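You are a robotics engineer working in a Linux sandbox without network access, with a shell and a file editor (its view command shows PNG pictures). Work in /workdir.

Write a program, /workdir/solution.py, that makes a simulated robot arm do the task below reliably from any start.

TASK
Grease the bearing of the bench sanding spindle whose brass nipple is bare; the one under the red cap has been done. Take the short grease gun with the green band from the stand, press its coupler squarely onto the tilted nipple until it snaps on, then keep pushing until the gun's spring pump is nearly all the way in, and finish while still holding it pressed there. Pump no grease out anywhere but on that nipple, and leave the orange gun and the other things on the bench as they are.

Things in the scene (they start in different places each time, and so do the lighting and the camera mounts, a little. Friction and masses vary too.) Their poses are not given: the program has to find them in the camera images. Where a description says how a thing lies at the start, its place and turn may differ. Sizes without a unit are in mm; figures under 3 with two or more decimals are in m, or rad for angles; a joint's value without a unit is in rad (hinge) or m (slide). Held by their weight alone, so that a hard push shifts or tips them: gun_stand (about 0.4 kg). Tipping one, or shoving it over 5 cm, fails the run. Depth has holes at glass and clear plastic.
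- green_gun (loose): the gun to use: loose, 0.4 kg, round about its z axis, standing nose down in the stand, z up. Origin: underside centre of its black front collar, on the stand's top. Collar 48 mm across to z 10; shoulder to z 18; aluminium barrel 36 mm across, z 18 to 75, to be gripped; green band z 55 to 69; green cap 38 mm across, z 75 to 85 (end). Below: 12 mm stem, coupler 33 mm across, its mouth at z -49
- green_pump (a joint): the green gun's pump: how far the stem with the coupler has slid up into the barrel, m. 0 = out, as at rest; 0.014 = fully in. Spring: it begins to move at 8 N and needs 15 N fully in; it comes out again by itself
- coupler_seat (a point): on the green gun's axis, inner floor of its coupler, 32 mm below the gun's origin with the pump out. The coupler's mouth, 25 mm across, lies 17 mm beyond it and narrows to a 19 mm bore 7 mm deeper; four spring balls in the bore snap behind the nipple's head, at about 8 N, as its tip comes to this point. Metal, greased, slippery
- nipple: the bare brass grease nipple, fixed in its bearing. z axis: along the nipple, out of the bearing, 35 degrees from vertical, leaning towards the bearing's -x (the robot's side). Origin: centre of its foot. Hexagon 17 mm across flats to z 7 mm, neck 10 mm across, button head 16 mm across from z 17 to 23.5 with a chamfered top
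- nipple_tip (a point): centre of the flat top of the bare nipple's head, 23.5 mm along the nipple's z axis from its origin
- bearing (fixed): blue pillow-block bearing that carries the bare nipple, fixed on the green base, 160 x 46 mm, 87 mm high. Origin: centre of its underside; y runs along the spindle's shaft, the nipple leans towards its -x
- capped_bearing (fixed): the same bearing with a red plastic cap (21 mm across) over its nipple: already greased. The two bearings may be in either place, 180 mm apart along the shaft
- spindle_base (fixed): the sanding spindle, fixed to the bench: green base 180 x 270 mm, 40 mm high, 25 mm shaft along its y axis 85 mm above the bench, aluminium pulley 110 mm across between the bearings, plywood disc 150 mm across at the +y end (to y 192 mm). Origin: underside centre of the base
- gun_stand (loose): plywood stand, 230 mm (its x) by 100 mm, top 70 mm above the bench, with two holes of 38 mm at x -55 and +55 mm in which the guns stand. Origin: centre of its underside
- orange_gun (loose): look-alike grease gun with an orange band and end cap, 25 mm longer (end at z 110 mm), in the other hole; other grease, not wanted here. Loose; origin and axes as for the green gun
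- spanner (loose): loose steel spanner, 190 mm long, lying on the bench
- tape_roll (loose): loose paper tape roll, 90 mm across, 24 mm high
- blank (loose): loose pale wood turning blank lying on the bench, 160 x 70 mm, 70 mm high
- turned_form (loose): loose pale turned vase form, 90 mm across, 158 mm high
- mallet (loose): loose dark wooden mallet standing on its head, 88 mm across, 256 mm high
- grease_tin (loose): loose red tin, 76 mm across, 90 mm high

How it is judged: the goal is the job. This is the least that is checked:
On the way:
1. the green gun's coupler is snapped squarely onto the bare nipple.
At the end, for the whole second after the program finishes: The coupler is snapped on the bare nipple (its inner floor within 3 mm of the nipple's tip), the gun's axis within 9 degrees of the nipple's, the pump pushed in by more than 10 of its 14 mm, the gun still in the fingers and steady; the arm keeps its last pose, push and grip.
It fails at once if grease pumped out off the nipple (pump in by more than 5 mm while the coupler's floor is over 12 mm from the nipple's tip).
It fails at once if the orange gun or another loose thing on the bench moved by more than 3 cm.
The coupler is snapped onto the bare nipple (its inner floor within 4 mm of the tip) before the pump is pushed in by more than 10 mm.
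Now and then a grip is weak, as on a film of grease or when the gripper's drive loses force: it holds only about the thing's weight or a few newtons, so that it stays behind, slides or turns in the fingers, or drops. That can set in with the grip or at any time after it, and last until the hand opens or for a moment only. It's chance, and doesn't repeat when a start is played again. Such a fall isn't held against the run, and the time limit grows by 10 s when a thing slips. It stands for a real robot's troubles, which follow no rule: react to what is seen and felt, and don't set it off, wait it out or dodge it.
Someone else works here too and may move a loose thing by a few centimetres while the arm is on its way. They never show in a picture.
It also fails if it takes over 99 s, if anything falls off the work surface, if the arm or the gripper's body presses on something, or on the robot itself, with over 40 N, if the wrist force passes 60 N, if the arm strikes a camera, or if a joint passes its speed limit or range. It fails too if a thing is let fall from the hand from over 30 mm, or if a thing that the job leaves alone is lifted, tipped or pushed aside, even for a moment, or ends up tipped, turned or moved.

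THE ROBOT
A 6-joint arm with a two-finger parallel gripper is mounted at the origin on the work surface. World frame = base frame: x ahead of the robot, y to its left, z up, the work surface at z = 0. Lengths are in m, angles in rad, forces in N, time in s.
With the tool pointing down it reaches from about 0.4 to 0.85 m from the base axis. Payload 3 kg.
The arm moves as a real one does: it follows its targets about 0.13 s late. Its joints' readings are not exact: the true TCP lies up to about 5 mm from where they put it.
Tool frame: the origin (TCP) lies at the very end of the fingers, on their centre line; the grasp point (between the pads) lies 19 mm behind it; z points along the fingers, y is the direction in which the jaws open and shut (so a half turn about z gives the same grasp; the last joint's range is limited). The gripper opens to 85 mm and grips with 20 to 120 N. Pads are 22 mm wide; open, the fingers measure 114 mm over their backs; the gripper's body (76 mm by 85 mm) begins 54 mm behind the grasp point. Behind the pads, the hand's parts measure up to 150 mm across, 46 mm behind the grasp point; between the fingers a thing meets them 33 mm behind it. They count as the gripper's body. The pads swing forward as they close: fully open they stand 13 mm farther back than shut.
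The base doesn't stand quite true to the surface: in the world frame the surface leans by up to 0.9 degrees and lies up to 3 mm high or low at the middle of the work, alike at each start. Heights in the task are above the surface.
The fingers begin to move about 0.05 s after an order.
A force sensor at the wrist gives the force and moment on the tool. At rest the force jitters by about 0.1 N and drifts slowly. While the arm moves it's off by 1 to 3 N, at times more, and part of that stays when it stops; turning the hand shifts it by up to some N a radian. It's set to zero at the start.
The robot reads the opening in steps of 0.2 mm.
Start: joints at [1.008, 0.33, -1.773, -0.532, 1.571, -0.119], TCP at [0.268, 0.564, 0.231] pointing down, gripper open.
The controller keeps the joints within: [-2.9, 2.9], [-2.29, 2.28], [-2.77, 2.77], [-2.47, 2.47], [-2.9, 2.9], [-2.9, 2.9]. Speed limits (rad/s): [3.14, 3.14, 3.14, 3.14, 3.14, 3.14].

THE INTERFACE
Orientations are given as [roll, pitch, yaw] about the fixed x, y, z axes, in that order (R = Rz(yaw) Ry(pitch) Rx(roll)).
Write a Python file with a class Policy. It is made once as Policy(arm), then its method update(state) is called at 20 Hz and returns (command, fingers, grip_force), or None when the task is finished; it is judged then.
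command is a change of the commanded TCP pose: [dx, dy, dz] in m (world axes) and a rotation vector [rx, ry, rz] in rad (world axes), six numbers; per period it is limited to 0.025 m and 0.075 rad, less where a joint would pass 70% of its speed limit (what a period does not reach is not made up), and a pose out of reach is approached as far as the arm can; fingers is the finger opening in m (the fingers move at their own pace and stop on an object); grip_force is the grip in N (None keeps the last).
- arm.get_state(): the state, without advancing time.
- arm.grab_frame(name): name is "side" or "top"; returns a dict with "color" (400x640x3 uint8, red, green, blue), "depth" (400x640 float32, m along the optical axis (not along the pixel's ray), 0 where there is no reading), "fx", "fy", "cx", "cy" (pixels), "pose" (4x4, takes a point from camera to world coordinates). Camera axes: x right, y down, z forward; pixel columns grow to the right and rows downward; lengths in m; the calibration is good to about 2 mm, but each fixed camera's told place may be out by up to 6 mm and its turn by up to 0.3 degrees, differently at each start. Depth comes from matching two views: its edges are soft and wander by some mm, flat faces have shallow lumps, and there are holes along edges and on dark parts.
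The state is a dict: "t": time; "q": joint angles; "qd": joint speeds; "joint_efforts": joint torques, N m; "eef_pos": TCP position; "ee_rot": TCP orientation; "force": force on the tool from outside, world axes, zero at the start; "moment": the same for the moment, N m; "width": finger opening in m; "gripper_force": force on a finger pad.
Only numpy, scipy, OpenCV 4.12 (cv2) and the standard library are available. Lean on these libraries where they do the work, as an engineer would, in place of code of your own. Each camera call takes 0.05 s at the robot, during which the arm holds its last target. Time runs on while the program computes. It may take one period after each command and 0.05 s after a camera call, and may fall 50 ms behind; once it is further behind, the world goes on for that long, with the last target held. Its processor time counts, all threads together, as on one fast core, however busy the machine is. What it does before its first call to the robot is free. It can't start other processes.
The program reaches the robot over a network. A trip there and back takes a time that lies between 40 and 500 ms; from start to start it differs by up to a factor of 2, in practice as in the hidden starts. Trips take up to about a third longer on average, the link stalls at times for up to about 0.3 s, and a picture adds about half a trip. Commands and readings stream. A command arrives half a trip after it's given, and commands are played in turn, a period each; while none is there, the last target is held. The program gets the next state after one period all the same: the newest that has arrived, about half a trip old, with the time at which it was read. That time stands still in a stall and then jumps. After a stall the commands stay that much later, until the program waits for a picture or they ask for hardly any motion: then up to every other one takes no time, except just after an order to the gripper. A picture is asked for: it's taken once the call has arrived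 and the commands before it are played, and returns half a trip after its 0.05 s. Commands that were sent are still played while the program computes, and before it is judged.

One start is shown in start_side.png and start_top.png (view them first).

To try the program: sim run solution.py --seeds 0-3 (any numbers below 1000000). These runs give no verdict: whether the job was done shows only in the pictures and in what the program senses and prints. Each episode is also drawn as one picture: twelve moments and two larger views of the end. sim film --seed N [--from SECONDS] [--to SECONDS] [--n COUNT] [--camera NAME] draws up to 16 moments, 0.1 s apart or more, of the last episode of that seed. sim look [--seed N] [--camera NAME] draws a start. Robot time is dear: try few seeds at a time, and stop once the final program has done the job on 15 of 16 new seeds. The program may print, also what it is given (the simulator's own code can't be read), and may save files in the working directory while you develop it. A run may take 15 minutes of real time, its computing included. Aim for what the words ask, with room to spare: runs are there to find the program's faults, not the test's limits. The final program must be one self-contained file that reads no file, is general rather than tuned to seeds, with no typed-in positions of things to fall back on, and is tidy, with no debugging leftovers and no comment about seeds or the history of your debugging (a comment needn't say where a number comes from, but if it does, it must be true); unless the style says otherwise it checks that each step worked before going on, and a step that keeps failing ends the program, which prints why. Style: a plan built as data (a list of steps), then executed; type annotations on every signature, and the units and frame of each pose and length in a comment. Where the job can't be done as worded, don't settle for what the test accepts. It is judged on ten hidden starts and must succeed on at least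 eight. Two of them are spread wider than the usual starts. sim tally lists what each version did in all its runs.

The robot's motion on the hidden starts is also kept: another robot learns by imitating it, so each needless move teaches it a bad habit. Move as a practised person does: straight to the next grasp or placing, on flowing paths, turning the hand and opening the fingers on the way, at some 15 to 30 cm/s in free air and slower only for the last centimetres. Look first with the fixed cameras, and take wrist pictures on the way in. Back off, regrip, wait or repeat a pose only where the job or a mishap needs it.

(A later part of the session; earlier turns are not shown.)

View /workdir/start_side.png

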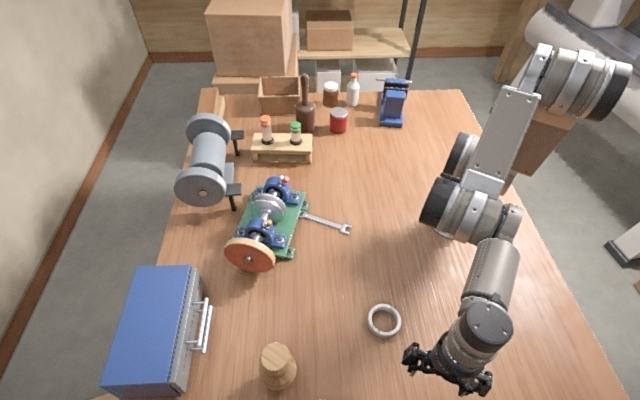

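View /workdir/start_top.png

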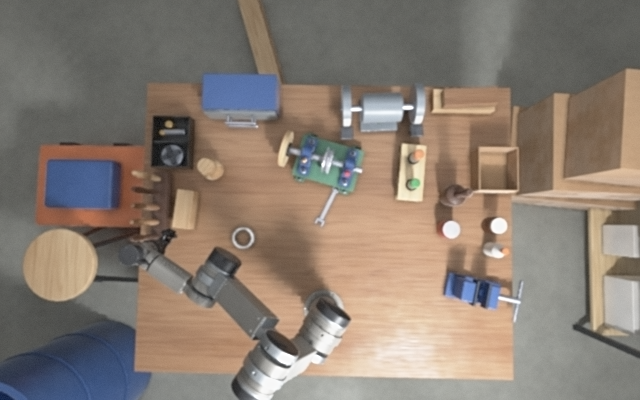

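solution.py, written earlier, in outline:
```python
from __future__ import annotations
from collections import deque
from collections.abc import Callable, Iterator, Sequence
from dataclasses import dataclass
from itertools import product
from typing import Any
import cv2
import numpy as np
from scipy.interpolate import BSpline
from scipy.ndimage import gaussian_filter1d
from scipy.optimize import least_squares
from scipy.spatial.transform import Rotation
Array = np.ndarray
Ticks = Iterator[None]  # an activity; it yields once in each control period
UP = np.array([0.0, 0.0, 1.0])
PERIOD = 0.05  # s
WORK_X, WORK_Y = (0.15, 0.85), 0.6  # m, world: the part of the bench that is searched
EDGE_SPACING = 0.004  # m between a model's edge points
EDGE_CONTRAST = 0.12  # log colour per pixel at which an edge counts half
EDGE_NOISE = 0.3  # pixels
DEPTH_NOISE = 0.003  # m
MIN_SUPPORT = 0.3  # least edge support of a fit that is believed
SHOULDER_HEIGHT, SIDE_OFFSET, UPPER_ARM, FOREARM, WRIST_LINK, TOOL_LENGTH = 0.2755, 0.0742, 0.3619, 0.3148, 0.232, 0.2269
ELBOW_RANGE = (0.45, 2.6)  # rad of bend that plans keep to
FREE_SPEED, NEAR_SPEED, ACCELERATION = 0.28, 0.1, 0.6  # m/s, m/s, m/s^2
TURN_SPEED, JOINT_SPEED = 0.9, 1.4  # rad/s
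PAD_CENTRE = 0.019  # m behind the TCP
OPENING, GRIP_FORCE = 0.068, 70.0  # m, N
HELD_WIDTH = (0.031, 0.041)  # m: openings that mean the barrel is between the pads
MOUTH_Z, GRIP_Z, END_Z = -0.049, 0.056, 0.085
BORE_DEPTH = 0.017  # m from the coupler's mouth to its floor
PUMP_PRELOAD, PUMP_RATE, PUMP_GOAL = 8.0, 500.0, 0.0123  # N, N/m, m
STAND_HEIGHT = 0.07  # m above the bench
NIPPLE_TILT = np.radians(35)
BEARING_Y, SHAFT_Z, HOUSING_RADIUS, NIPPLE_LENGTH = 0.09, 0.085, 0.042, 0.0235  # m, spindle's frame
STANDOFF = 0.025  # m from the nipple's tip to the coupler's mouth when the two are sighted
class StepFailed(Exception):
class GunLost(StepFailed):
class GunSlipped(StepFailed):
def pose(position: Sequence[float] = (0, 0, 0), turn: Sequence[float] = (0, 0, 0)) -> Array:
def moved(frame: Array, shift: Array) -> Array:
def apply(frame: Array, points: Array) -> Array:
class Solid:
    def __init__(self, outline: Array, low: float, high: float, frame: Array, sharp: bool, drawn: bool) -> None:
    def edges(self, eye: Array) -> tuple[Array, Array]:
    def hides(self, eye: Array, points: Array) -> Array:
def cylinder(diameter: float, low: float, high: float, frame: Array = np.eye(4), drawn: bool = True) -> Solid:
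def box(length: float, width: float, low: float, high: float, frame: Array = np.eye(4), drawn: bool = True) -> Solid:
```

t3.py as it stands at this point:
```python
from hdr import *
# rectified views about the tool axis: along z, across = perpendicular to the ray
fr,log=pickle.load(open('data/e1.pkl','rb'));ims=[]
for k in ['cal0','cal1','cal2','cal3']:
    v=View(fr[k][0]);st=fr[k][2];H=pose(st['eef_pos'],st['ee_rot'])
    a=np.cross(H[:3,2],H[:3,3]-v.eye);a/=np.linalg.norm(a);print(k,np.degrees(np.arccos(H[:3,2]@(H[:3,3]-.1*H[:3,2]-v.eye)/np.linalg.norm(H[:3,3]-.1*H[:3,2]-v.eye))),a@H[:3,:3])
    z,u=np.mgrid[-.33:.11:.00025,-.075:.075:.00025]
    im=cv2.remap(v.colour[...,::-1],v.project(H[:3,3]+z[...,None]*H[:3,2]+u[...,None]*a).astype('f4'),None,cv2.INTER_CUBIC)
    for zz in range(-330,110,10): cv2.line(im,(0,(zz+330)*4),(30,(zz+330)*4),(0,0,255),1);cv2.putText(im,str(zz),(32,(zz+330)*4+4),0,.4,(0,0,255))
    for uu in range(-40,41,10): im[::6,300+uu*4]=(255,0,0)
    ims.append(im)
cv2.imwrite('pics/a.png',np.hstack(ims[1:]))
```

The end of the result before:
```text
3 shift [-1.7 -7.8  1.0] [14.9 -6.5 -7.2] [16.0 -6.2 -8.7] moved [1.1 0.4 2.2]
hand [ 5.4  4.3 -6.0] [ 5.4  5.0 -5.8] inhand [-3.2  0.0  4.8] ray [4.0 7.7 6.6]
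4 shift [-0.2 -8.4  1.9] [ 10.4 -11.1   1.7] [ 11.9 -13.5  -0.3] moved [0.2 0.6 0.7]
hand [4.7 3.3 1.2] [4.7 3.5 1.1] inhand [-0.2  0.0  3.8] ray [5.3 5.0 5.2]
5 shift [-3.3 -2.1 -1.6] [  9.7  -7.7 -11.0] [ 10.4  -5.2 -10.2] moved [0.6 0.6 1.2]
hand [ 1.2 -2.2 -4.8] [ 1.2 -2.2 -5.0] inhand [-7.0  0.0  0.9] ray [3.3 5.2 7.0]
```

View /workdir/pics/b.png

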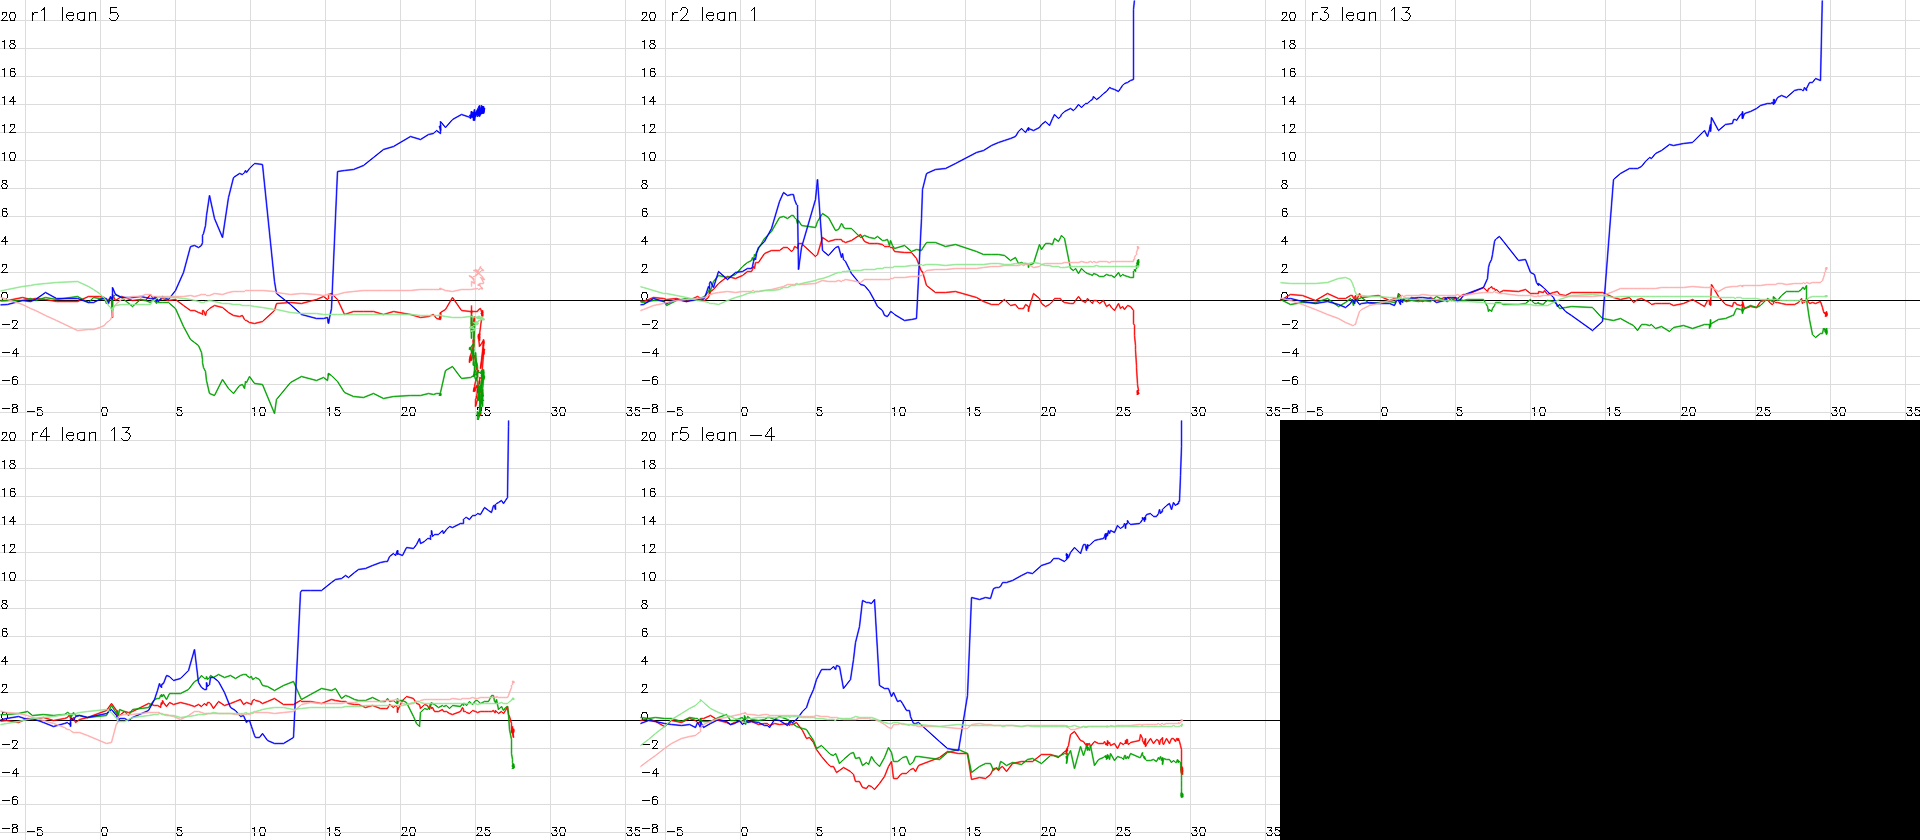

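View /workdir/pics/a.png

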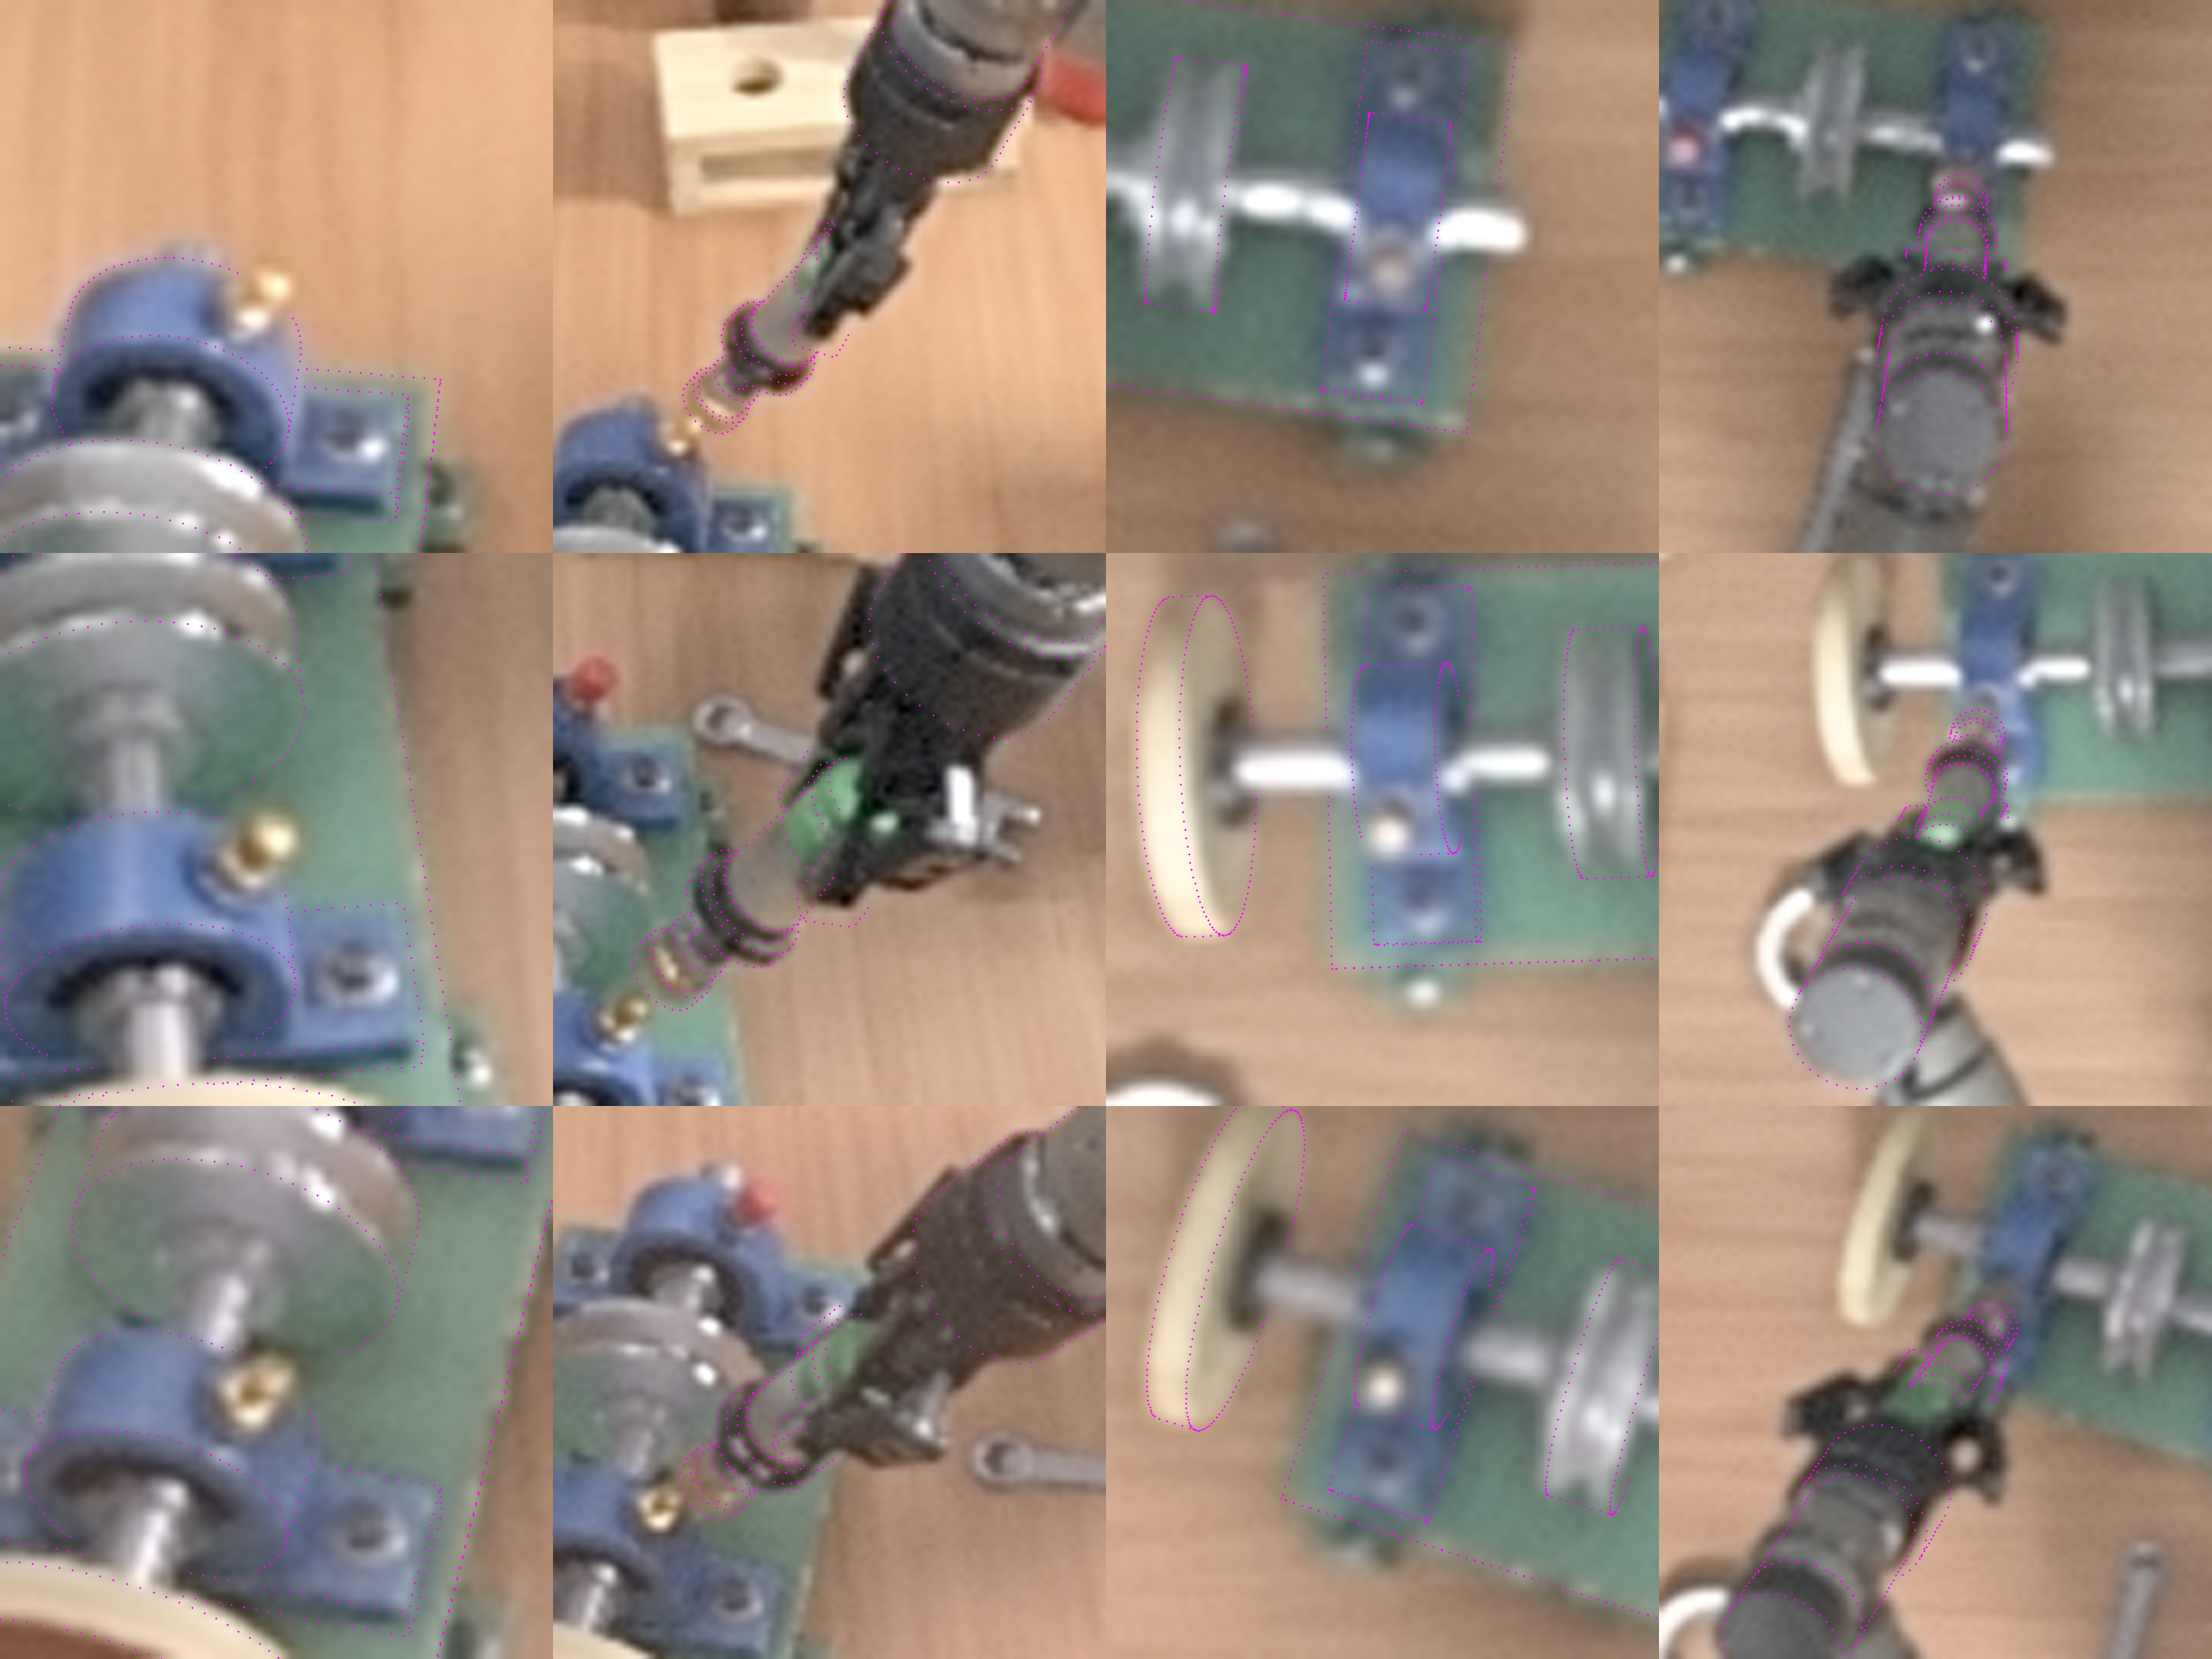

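```bash
cd /workdir; cat > ev.py <<'E'
import sys,pickle,time
import solution as so
from solution import *
np.set_printoptions(precision=1,suppress=True,linewidth=200,floatmode='fixed')
def truth(log):
    L=[l for l in log if l[0] in('couple','pump')];n,T,w,st,tip,grip,gun=L[0];R=tip[:3,:3];H=hand_at_nipple(tip,grip,0);o=H[:3,3]
    P=np.array([(l[3]['eef_pos']-o)@R for l in L]);F=np.array([l[3]['force'] for l in L])@R
    k=np.argmax(P[:,2]<.006);F-=F[max(k-6,0):k].mean(0);d=-P[:,2]
    m=(F[:,2]>11)&(F[:,2]<15)&(d>.016);floor=np.median((d-(F[:,2]-8.65)/500)[m])
    m=(d>floor-.008)&(d<floor-.001);f=F[m,:2].mean(0);lat=P[m,:2].mean(0)+f/4500+.001*f/max(np.linalg.norm(f),2)
    return H,np.r_[lat,.017-floor],R
D={}
def load(rs):
  for r in rs:
    fr,log,tips,B=pickle.load(open(f'data/r{r}.pkl','rb'))
    k=[f[0] for f in fr].index('sight nipple');T0,S0=View(fr[0][2]),View(fr[1][2]);T,S=View(fr[k][2],B['top']),View(fr[k+1][2],B['side'])
    D[r]=dict(T0=T0,S0=S0,T=T,S=S,st=fr[k+1][3],st0=fr[k][3],J=fr[k+1][4],truth=truth(log),tips=tips)
def err(d,tips,hand,grip):
    told=pose(d['st']['eef_pos'],d['st']['ee_rot']);H,t,R=d['truth'];m=np.array([0,0,MOUTH_Z])
    est=tips['side'][:3,3]+apply(told@grip,m)-apply(hand@grip,m)
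    return ((apply(H@grip,m)+R@t)-est)@R*1e3
if __name__=='__main__':
  load([1,2,3,4,5])
  def fit(d,tilt,full,wtop,whand,usedepth,lat):
    side,top,st=d['S'],d['T'],d['st'];told=pose(st['eef_pos'],st['ee_rot']);grip=d['J']['grip'];tips=d['tips']
    X=tips['top']@np.linalg.inv(tips['side']) if full else pose((tips['top']-tips['side'])[:3,3])
    X=moved(X,d['st0']['eef_pos']-st['eef_pos'])
    hand,model=fit_hand(side,told,st['width']),hand_model(st['width'])
    if not whand:
        for s in model[:2]: s.points=s.points[:0];s.tangents=s.tangents[:0];s.faces=s.faces[:0];s.crease=s.crease[:0]
    def place(x,X=np.eye(4)):
        f=X@hand@pose(x[3:6],(x[6],x[7],0));return [(model,f),(GUN,f@pose((0,x[8],0))@slid(grip,x[:3]))]
    depth=wrist_depth_misfit(side,hand);spread=np.array([.005,.005,.03,.005,.005,.005,tilt,tilt,lat])
    s=search(side,place,np.pad(grid(np.zeros(3),(.004,.002),(.008,.002),(.06,.03)),((0,0),(0,6))))
    x,_=refine([(side,place)]+[(top,lambda x:place(x,X))]*wtop,s,lambda x:np.r_[usedepth*depth(place(x)[0][1]),x/spread])
    return err(d,tips,place(x)[0][1],pose((0,x[8],0))@slid(grip,x[:3])),x
  for r,d in D.items(): print(r,d['truth'][1]*1e3)
  for a in [(.001,0,1,1,1,1e-5),(.001,1,1,1,1,1e-5),(.006,1,1,1,1,1e-5),(.006,1,1,1,0,1e-5),(.006,1,1,0,0,1e-5),(.006,1,1,1,1,.003),(.006,1,0,1,1,1e-5)]:
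    o=[fit(d,*a) for d in D.values()];E=np.array([e for e,_ in o]);print(a,*E,'sd',E.std(0),'\n     ',*[x[6:]*1e3 for _,x in o])
E
OMP_NUM_THREADS=1 python3 ev.py
```

```text
1 [ 0.2 -2.9  1.3]
2 [2.9 3.9 4.8]
3 [ 0.8 -0.5  2.0]
4 [1.1 2.1 3.7]
5 [-1.9 -1.3  1.5]
(0.001, 0, 1, 1, 1, 1e-05) [ 0.5 -2.4  2.2] [2.9 3.8 4.7] [1.8 1.6 3.8] [1.0 2.0 3.6] [1.3 3.7 7.5] sd [0.8 2.2 1.8] 
      [-2.7  5.8  0.0] [0.1 0.3 0.0] [ 6.8  4.5 -0.0] [ 0.5  0.3 -0.0] [15.0 -0.3 -0.0]
(0.001, 1, 1, 1, 1, 1e-05) [ 0.2 -2.5  2.2] [3.2 3.2 4.2] [1.8 1.5 3.9] [1.0 2.0 3.6] [1.4 3.6 7.6] sd [1.0 2.2 1.8] 
      [-3.9  5.9  0.0] [ 1.9 -0.0  0.0] [ 6.7  5.4 -0.0] [ 0.0  0.4 -0.0] [13.7 -0.4 -0.0]
(0.006, 1, 1, 1, 1, 1e-05) [ 0.1 -2.7  2.0] [3.0 3.7 4.5] [1.8 1.6 3.9] [1.0 2.1 3.6] [1.2 3.7 7.5] sd [1.0 2.3 1.8] 
      [-4.6  6.8  0.0] [3.8 0.9 0.0] [ 7.0  6.7 -0.0] [ 0.5  1.6 -0.0] [13.9 -0.8 -0.0]
(0.006, 1, 1, 1, 0, 1e-05) [-0.0 -2.7  2.0] [1.6 1.3 2.5] [1.9 1.6 4.0] [0.9 1.7 3.6] [1.8 3.3 7.6] sd [0.7 2.0 2.0] 
      [-3.7  5.5 -0.0] [ 0.7 -7.9 -0.0] [ 2.9  8.2 -0.0] [-2.8 -5.8 -0.0] [ 5.7  7.9 -0.0]
(0.006, 1, 1, 0, 0, 1e-05) [ 0.1 -2.6  2.0] [2.2 1.8 2.8] [1.9 1.4 4.1] [1.0 1.5 4.2] [1.8 3.9 8.8] sd [0.8 2.1 2.3] 
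      [-2.9  2.8 -0.0] [  3.2 -15.4  -0.0] [ 0.5 -9.5 -0.0] [-11.2 -28.9   0.0] [  8.4 -26.2  -0.0]
(0.006, 1, 1, 1, 1, 0.003) [ 0.2 -2.6  2.0] [3.1 3.4 4.0] [2.2 1.8 4.6] [1.2 2.2 3.8] [1.6 3.8 8.7] sd [1.0 2.3 2.2] 
      [-4.1  6.8  0.1] [7.7 1.5 1.5] [-0.3  5.0 -2.5] [ 0.1  1.7 -0.2] [ 3.8  2.2 -3.2]
(0.006, 1, 0, 1, 1, 1e-05) [-0.0 -2.2  2.7] [4.1 6.3 6.4] [-0.5 -2.9  0.4] [0.2 1.2 2.7] [-0.1 -0.0  3.0] sd [1.7 3.3 1.9] 
      [-3.7  6.5  0.0] [7.7 7.3 0.0] [-5.5  2.2  0.0] [-1.8  4.1  0.0] [4.6 2.2 0.0]
```

```bash
cd /workdir; cat > ev2.py <<'E'
from ev import *
h=open('hdr.py').read();exec(h[h.index('def draw'):])
load([1,2,3,4,5]);rows=[]
for r,d in D.items():
    side,top,st=d['S'],d['T'],d['st'];told=pose(st['eef_pos'],st['ee_rot']);grip=d['J']['grip'];tips=d['tips'];R=d['truth'][2]
    X=tips['top']@np.linalg.inv(tips['side'])
    hand,model=fit_hand(side,told,st['width']),hand_model(st['width'])
    def place(x,X=np.eye(4)):
        f=X@hand@pose(x[3:6],(x[6],x[7],0));return [(model,f),(GUN,f@slid(grip,x[:3]))]
    depth=wrist_depth_misfit(side,hand);spread=np.array([.005,.005,.03,.005,.005,.005,.003,.003])
    s=search(side,place,np.pad(grid(np.zeros(3),(.004,.002),(.008,.002),(.06,.03)),((0,0),(0,5))))
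    x,_=refine([(side,place)],s,lambda x:np.r_[depth(place(x)[0][1]),x/spread])
    H,g=place(x)[0][1],slid(grip,x[:3]);e=err(d,tips,H,g);print(r,'side only',e,'ndepth',len(depth(H)),depth(H).mean().round(2),'x',x*1e3)
    Ht=X@moved(H,-R@e*1e-3+R[:,2]*.0025+d['st0']['eef_pos']-st['eef_pos']);th=[(model,Ht),(GUN,Ht@g)]
    for nm,t in(('hand',[th[0],([],Ht)][:1]),('gun',th[1:])):
        o=Outline(top,th);n=len(o.local[0]);sl=slice(0,n) if nm=='hand' else slice(n,None)
        G=grid(np.zeros(2),(3,.25),(3,.25));c=top.contrast(o.pixels[sl]+G[:,None],o.normals[sl]);sc=(c/(c+.12)).mean(1);print('   ',nm,G[np.argmax(sc)].tolist(),sc.max().round(2),sc[len(G)//2].round(2))
    rows.append(np.vstack([draw(top,th,apply(Ht,np.array([0,0,-.09])),42,9,p)[:,130:630] for p in(1,0)]))
cv2.imwrite('pics/a.png',np.hstack(rows))
E
OMP_NUM_THREADS=1 python3 ev2.py
```

View /workdir/pics/a.png

```text
1 side only [ 0.2 -1.9  2.8] ndepth 390 0.01 x [ -1.2  -1.1 -48.2   1.1   0.5   0.1  -3.0   6.0]
    hand [0.25, 0.25] 0.57 0.55
    gun [0.5, 0.5] 0.56 0.52
2 side only [3.8 6.0 6.3] ndepth 384 -0.0 x [ 3.8 -2.2  3.2  1.5 -1.4  0.6  6.8  7.6]
    hand [-0.75, -0.5] 0.63 0.62
    gun [-0.75, -0.25] 0.56 0.53
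3 side only [-0.4 -2.8  0.5] ndepth 293 0.03 x [ -0.9   5.6 -36.5   0.5   1.1  -0.2  -5.1   2.2]
    hand [0.0, 0.5] 0.54 0.52
    gun [-0.5, -1.0] 0.53 0.48
4 side only [0.2 1.4 2.9] ndepth 463 0.02 x [  1.7   3.9 -34.9   0.8   0.3   0.1  -1.3   3.7]
    hand [-0.25, 0.75] 0.59 0.57
    gun [-1.0, 0.5] 0.57 0.54
5 side only [-0.0 -0.2  2.8] ndepth 360 0.02 x [  0.1  -0.2 -51.5   0.3  -0.8   0.3   3.8   1.5]
    hand [-1.5, 0.25] 0.63 0.54
    gun [-1.25, -0.25] 0.55 0.47
```

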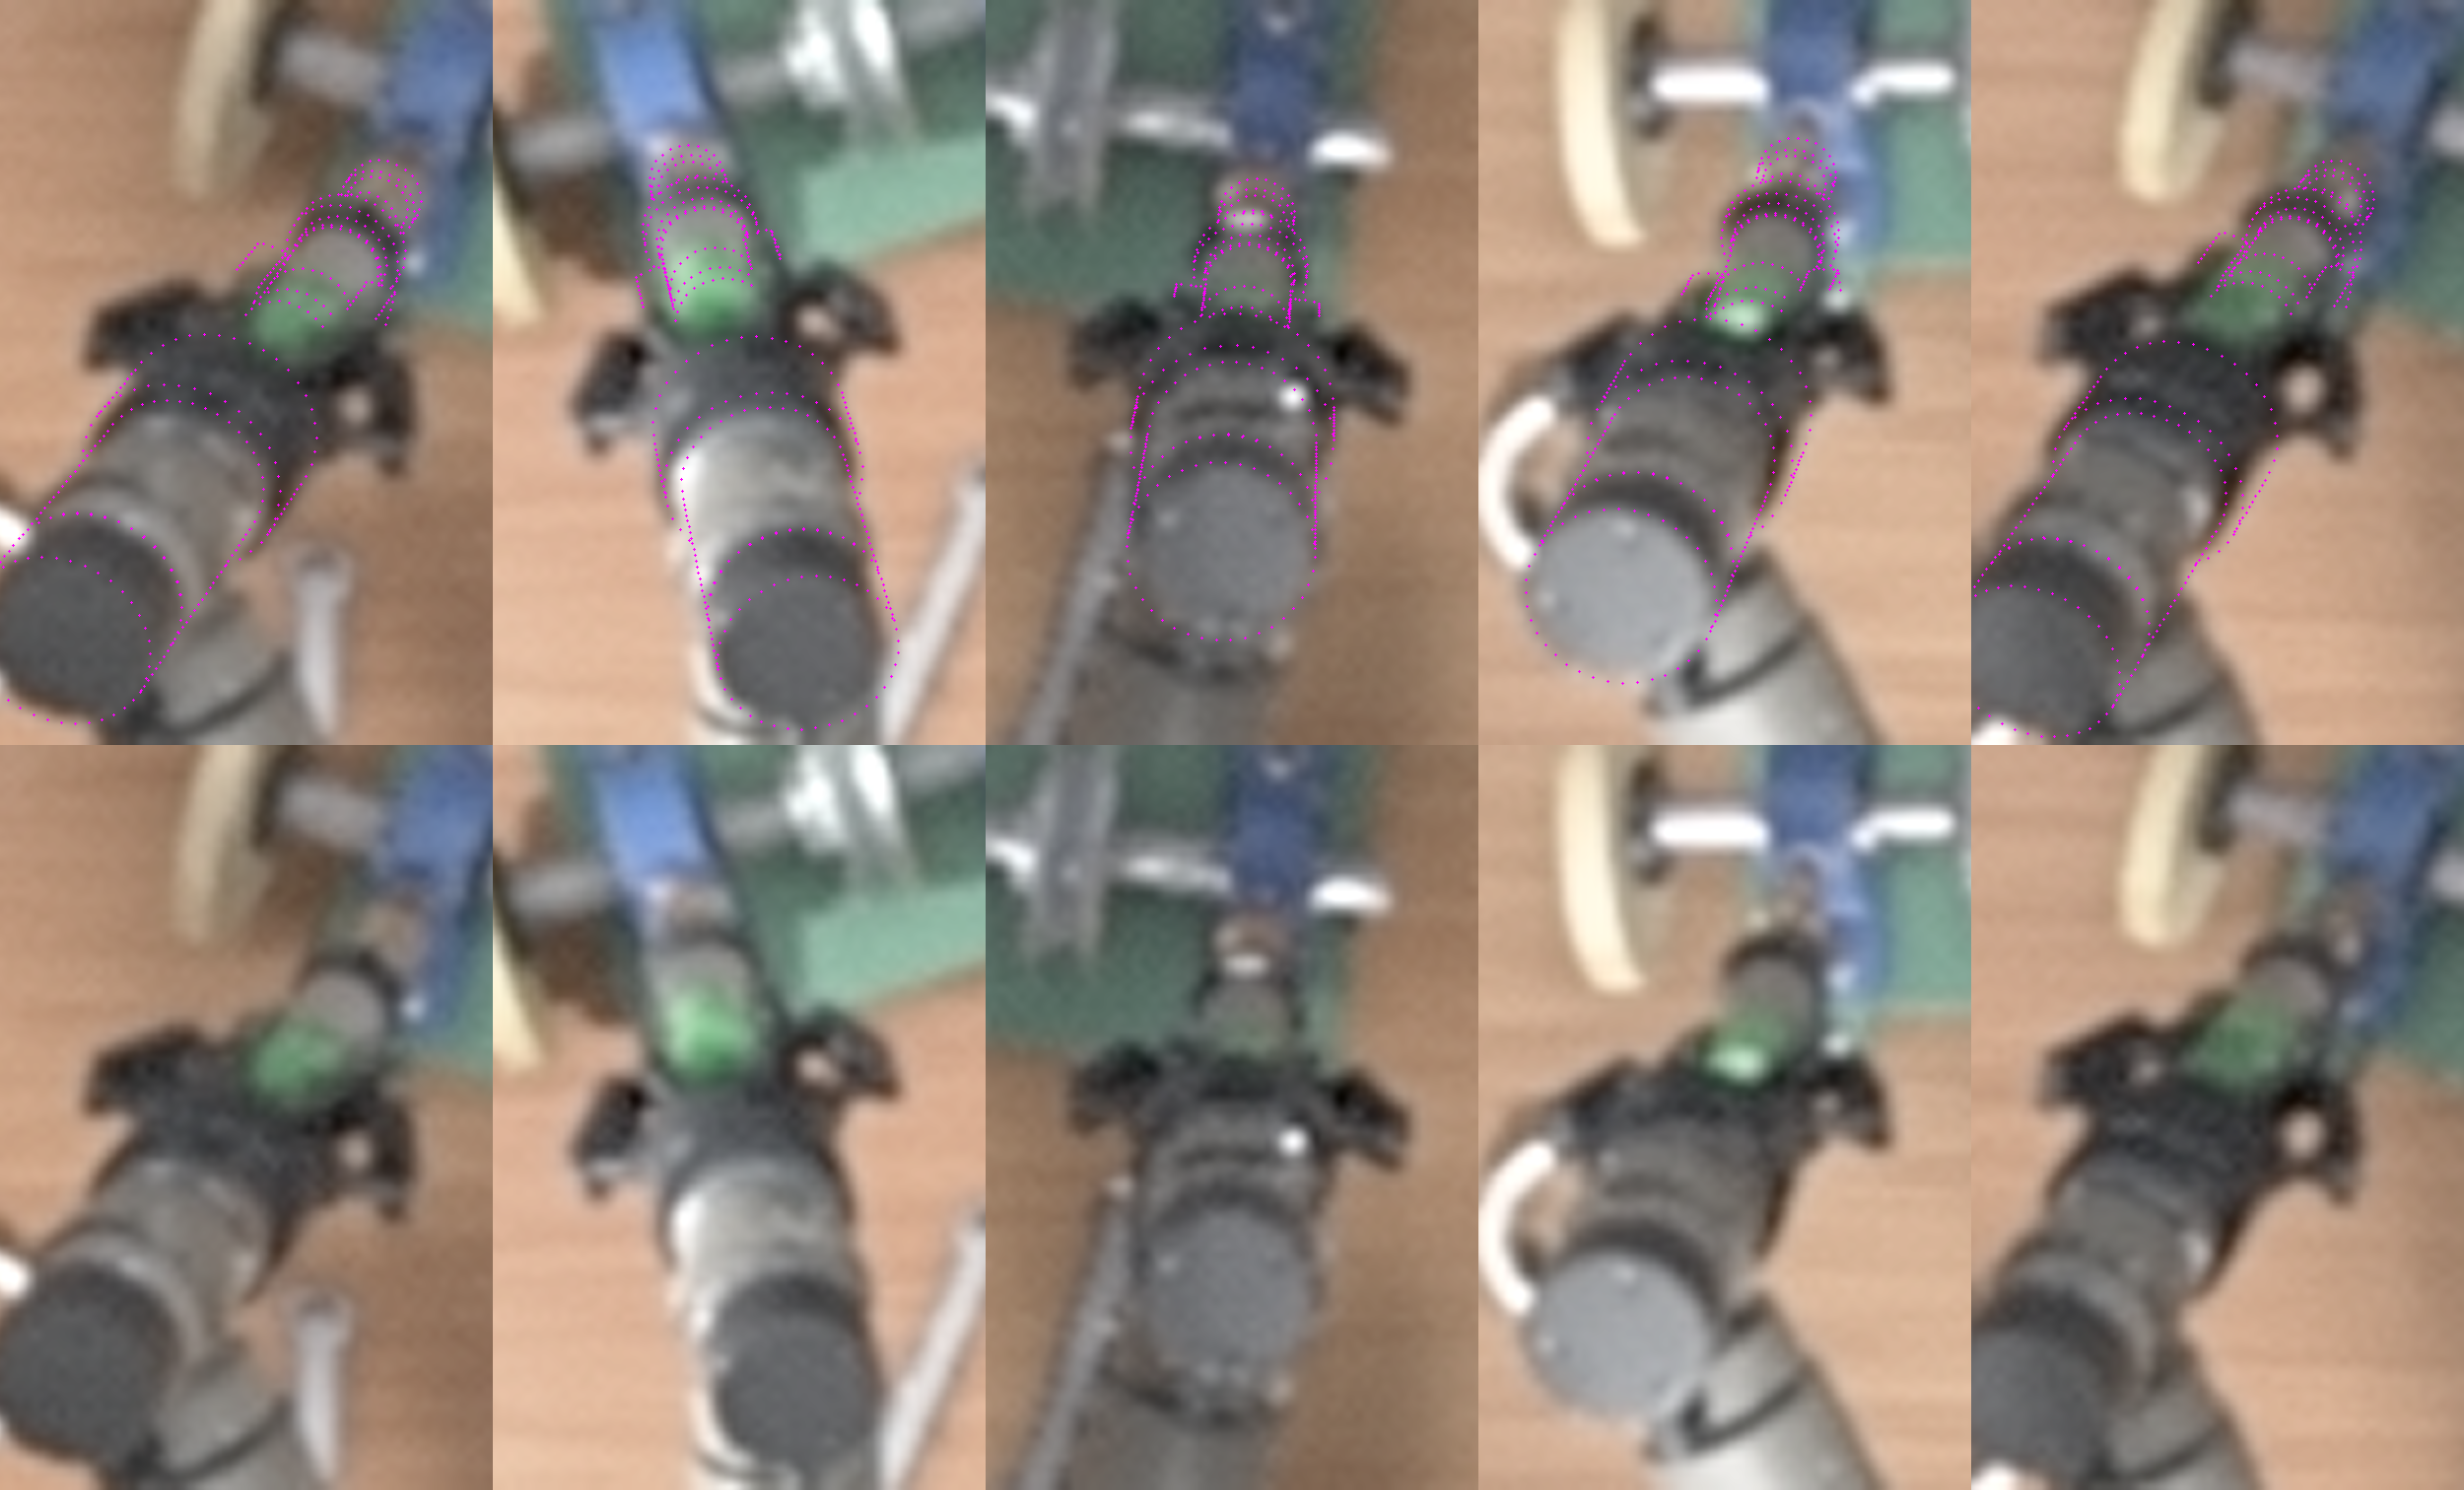

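```bash
cd /workdir; cat > ev3.py <<'E'
from ev import *
load([1,2,3,4,5]);ims=[]
for r,d in D.items():
    row=[];o=[]
    for v,c in((d['S0'],'side'),(d['T0'],'top')):
        m=((abs(v.height)<.012)&(v.depth>0)).astype('f4');m=cv2.erode(m,np.ones((3,3)));h=cv2.GaussianBlur((v.height*m).astype('f4'),(0,0),4)/(cv2.GaussianBlur(m,(0,0),4)+1e-6)
        im=cv2.applyColorMap(np.clip(128+h/.004*128,0,255).astype('u1'),cv2.COLORMAP_TURBO);im[m==0]=0;row.append(im)
        x=fit_spindle(v,guess_spindle(d['T0']));P=v.standing(x[0],x[1],0,x[2]);L=apply(np.linalg.inv(P),v.points[v.depth>0])
        if c=='side':
            m=(np.hypot(L[:,0],L[:,2]-.085)<.055)&(np.hypot(L[:,0],L[:,2]-.085)>.02)&(abs(L[:,1]-.192)<.015);o+=['disc',np.round(L[m,1].mean()*1e3,1)]
        def place(x): return [(SPINDLE,v.standing(x[0],x[1],x[3],x[2]))]
        y,_=refine([(v,place)],np.r_[x,0]);y,_=refine([(v,place)],y);o+=[c,(y-np.r_[x,0])*1e3]
    print(r,*o);ims.append(np.vstack(row))
cv2.imwrite('pics/a.png',np.hstack(ims[:4]))
E
OMP_NUM_THREADS=1 python3 ev3.py
```

View /workdir/pics/a.png

```text
1 disc 190.1 side [ 0.0 -2.8 -0.5 -4.5] top [-0.3 -0.4  0.1  2.6]
2 disc 194.0 side [-0.2  0.5 -1.2  0.9] top [ 0.8  0.2 -4.7 -3.5]
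3 disc 190.2 side [ 0.6 -5.8  1.2 -9.1] top [  1.6   1.8  -3.4 -12.6]
4 disc 191.1 side [ 0.4 -5.7  1.5 -9.8] top [ 0.3  0.5  0.2 -3.2]
5 disc 190.1 side [ 0.2 -2.1 -1.0 -3.3] top [ 1.1  0.8 -1.5 -6.4]
```

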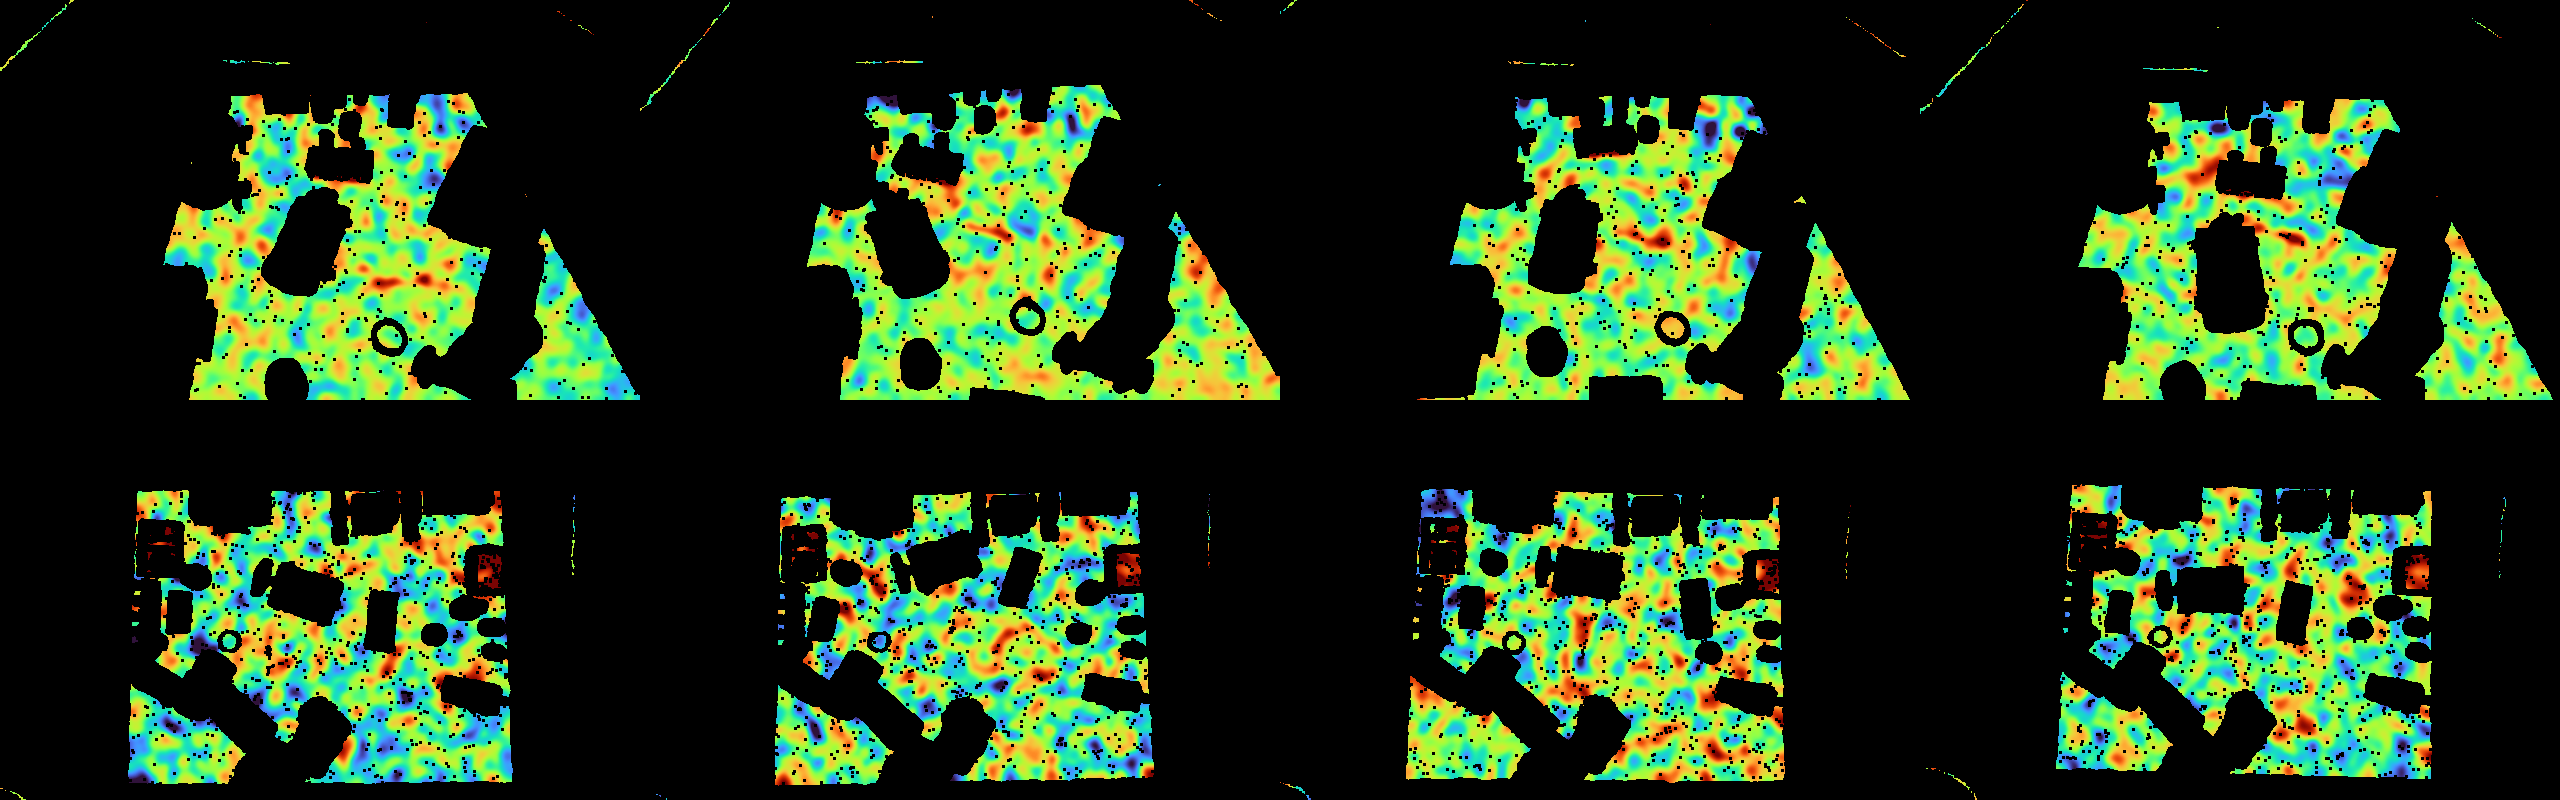

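```bash
cd /workdir; cat > ev4.py <<'E'
from ev import *
import solution as so
V=[]
for r in (1,2,3,4,5):
    fr=pickle.load(open(f'data/r{r}.pkl','rb'))[0];V.append((View(fr[0][2]),View(fr[1][2])))
fr=pickle.load(open('data/e1.pkl','rb'))[0]['start'];V.append((View(fr[1]),View(fr[0])))
P=dict(bw=.18,bl=.27,bz=.04,dd=.15,d0=.174,d1=.192,pd=.11,p0=-.015,p1=.015,fl=.16,fw=.046,fz=.056,hd=.084,h0=.018,h1=.018,sd=.06)
def model(p):
    sh=pose((0,0,SHAFT_Z),(-np.pi/2,0,0))
    s=[box(p['bw'],p['bl'],p['bz']-.0005,p['bz']),cylinder(p['dd'],p['d0'],p['d1'],sh),cylinder(p['pd'],p['p0'],p['p1'],sh),cylinder(.03,-.14,.174,sh,drawn=False)]
    for e in(-1,1):
        y=e*.09;s+=[box(p['fl'],p['fw'],p['fz']-.0005,p['fz'],pose((0,y,0))),box(.158,.044,.04,p['fz']-.001,pose((0,y,0)),False),cylinder(p['hd'],y-p['h0'],y+p['h1'],sh),cylinder(p['sd'],y,y+p['h1']+.0003,sh),cylinder(.024,0,.028,nipple_frame(e,0),drawn=False)]
    return s
def disc(v,x):
    pts=v.points[v.depth>0];L=apply(np.linalg.inv(v.standing(x[0],x[1],0,x[2])),pts);r=np.hypot(L[:,0],L[:,2]-.085);pts=pts[(r<.055)&(r>.02)&(abs(L[:,1]-.192)<.015)]
    return lambda x:np.array([apply(np.linalg.inv(v.standing(x[0],x[1],0,x[2])),pts)[:,1].mean()-.192])
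X=[]
for T,S in V:
    t=fit_spindle(T,guess_spindle(T));s=fit_spindle(S,t);s[1]+=disc(S,s)(s)[0];X.append([t,s])
def sc(M,j):
    o=0
    for vs,xs in zip(V,X):
        v,x=vs[j],xs[j];ol=Outline(v,[(M,v.standing(x[0],x[1],0,x[2]))]);o+=ol.support(ol.pixels[None])[0]
    return o/len(V)
M=model(P)
for k in P:
    ds=np.arange(-6,6.1,1)*(2 if k in('bw','bl','dd','pd','fl','fw','hd','sd') else 1)*1e-3;Ms=[model({**P,k:P[k]+d}) for d in ds]
    for j in(1,0):
        s=np.array([sc(m,j) for m in Ms]);print(k,'ts'[j],round((P[k]+ds[np.argmax(s)])*1e3),((s-s[6])*1e3).round().astype(int))
E
OMP_NUM_THREADS=1 python3 ev4.py
```

```text
bw s 180 [-34 -33 -32 -28 -16  -5   0  -1  -8 -19 -30 -35 -34]
bw t 180 [-28 -27 -22 -15  -8  -3   0   0  -3  -8 -14 -20 -24]
bl s 268 [-3 -2 -2 -1  0  1  0 -1 -3 -4 -5 -7 -7]
bl t 268 [ -4  -3  -1   0   0   0   0  -1  -3  -5  -7  -9 -12]
bz s 37 [  1   2   2   2   2   1   0  -2  -3  -5  -7 -10 -12]
bz t 42 [-1  0  0  0  0  0  0  0  0  0  0  0  0]
dd s 150 [-48 -37 -25 -14  -5  -1   0  -3 -10 -22 -35 -46 -54]
dd t 146 [ -3  -2   0   1   1   1   0  -1  -3  -5  -8 -11 -16]
d0 s 173 [-14  -9  -4  -1   1   2   0  -4 -10 -17 -21 -24 -26]
d0 t 172 [ -9  -4  -1   1   2   2   0  -3  -7 -11 -14 -17 -19]
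d1 s 192 [-37 -35 -28 -16  -7  -1   0  -2  -8 -14 -19 -25 -32]
d1 t 192 [-15 -11  -7  -4  -2  -1   0   0  -1  -3  -6 -11 -17]
pd s 106 [-12  -7  -3   0   1   0   0   0  -1  -4  -8 -13 -16]
pd t 98 [ 4  4  4  3  2  1  0 -1 -3 -4 -6 -7 -9]
p0 s -14 [-10  -9  -6  -4  -2  -1   0   0   0  -1  -3  -7  -8]
p0 t -15 [-11  -8  -5  -3  -1   0   0   0  -2  -4  -7  -9  -9]
p1 s 19 [0 1 2 3 3 1 0 1 3 4 4 4 3]
p1 t 18 [-4 -5 -5 -5 -5 -3  0  2  3  3  3  2  0]
fl s 160 [-2 -3 -3 -3 -1 -1  0 -2 -4 -6 -6 -5 -4]
fl t 156 [-2 -1  0  1  1  1  0 -1 -3 -5 -6 -7 -7]
fw s 50 [-22 -19 -20 -16 -10  -5   0   3   4   3   2   0  -3]
fw t 42 [ -4  -2   0   1   2   1   0  -2  -4  -7  -9 -11 -12]
fz s 52 [  5   6   7   6   5   3   0  -4  -8 -12 -14 -17 -18]
fz t 62 [-1 -1 -1 -1  0  0  0  0  0  0  1  1  1]
hd s 76 [  7   8  10   6   5   2   0  -3  -7 -10 -11 -13 -17]
hd t 88 [ 1  1  1  0  0  0  0  1  1  1  0 -2 -4]
h0 s 16 [ 0  1  2  2  2  1  0 -2 -3 -4 -5 -6 -7]
h0 t 19 [-8 -6 -5 -4 -2 -1  0  1  0 -1 -3 -5 -4]
h1 s 22 [-13 -11 -10  -8  -6  -3   0   5   8   9  11  11  10]
h1 t 20 [-12 -10  -8  -6  -3  -2   0   1   1   1   0  -1  -4]
sd s 56 [ -4  -2  -1   1   1   1   0  -1  -3  -4  -7  -9 -10]
sd t 54 [0 0 0 0 0 0 0 0 0 0 0 0 0]
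```

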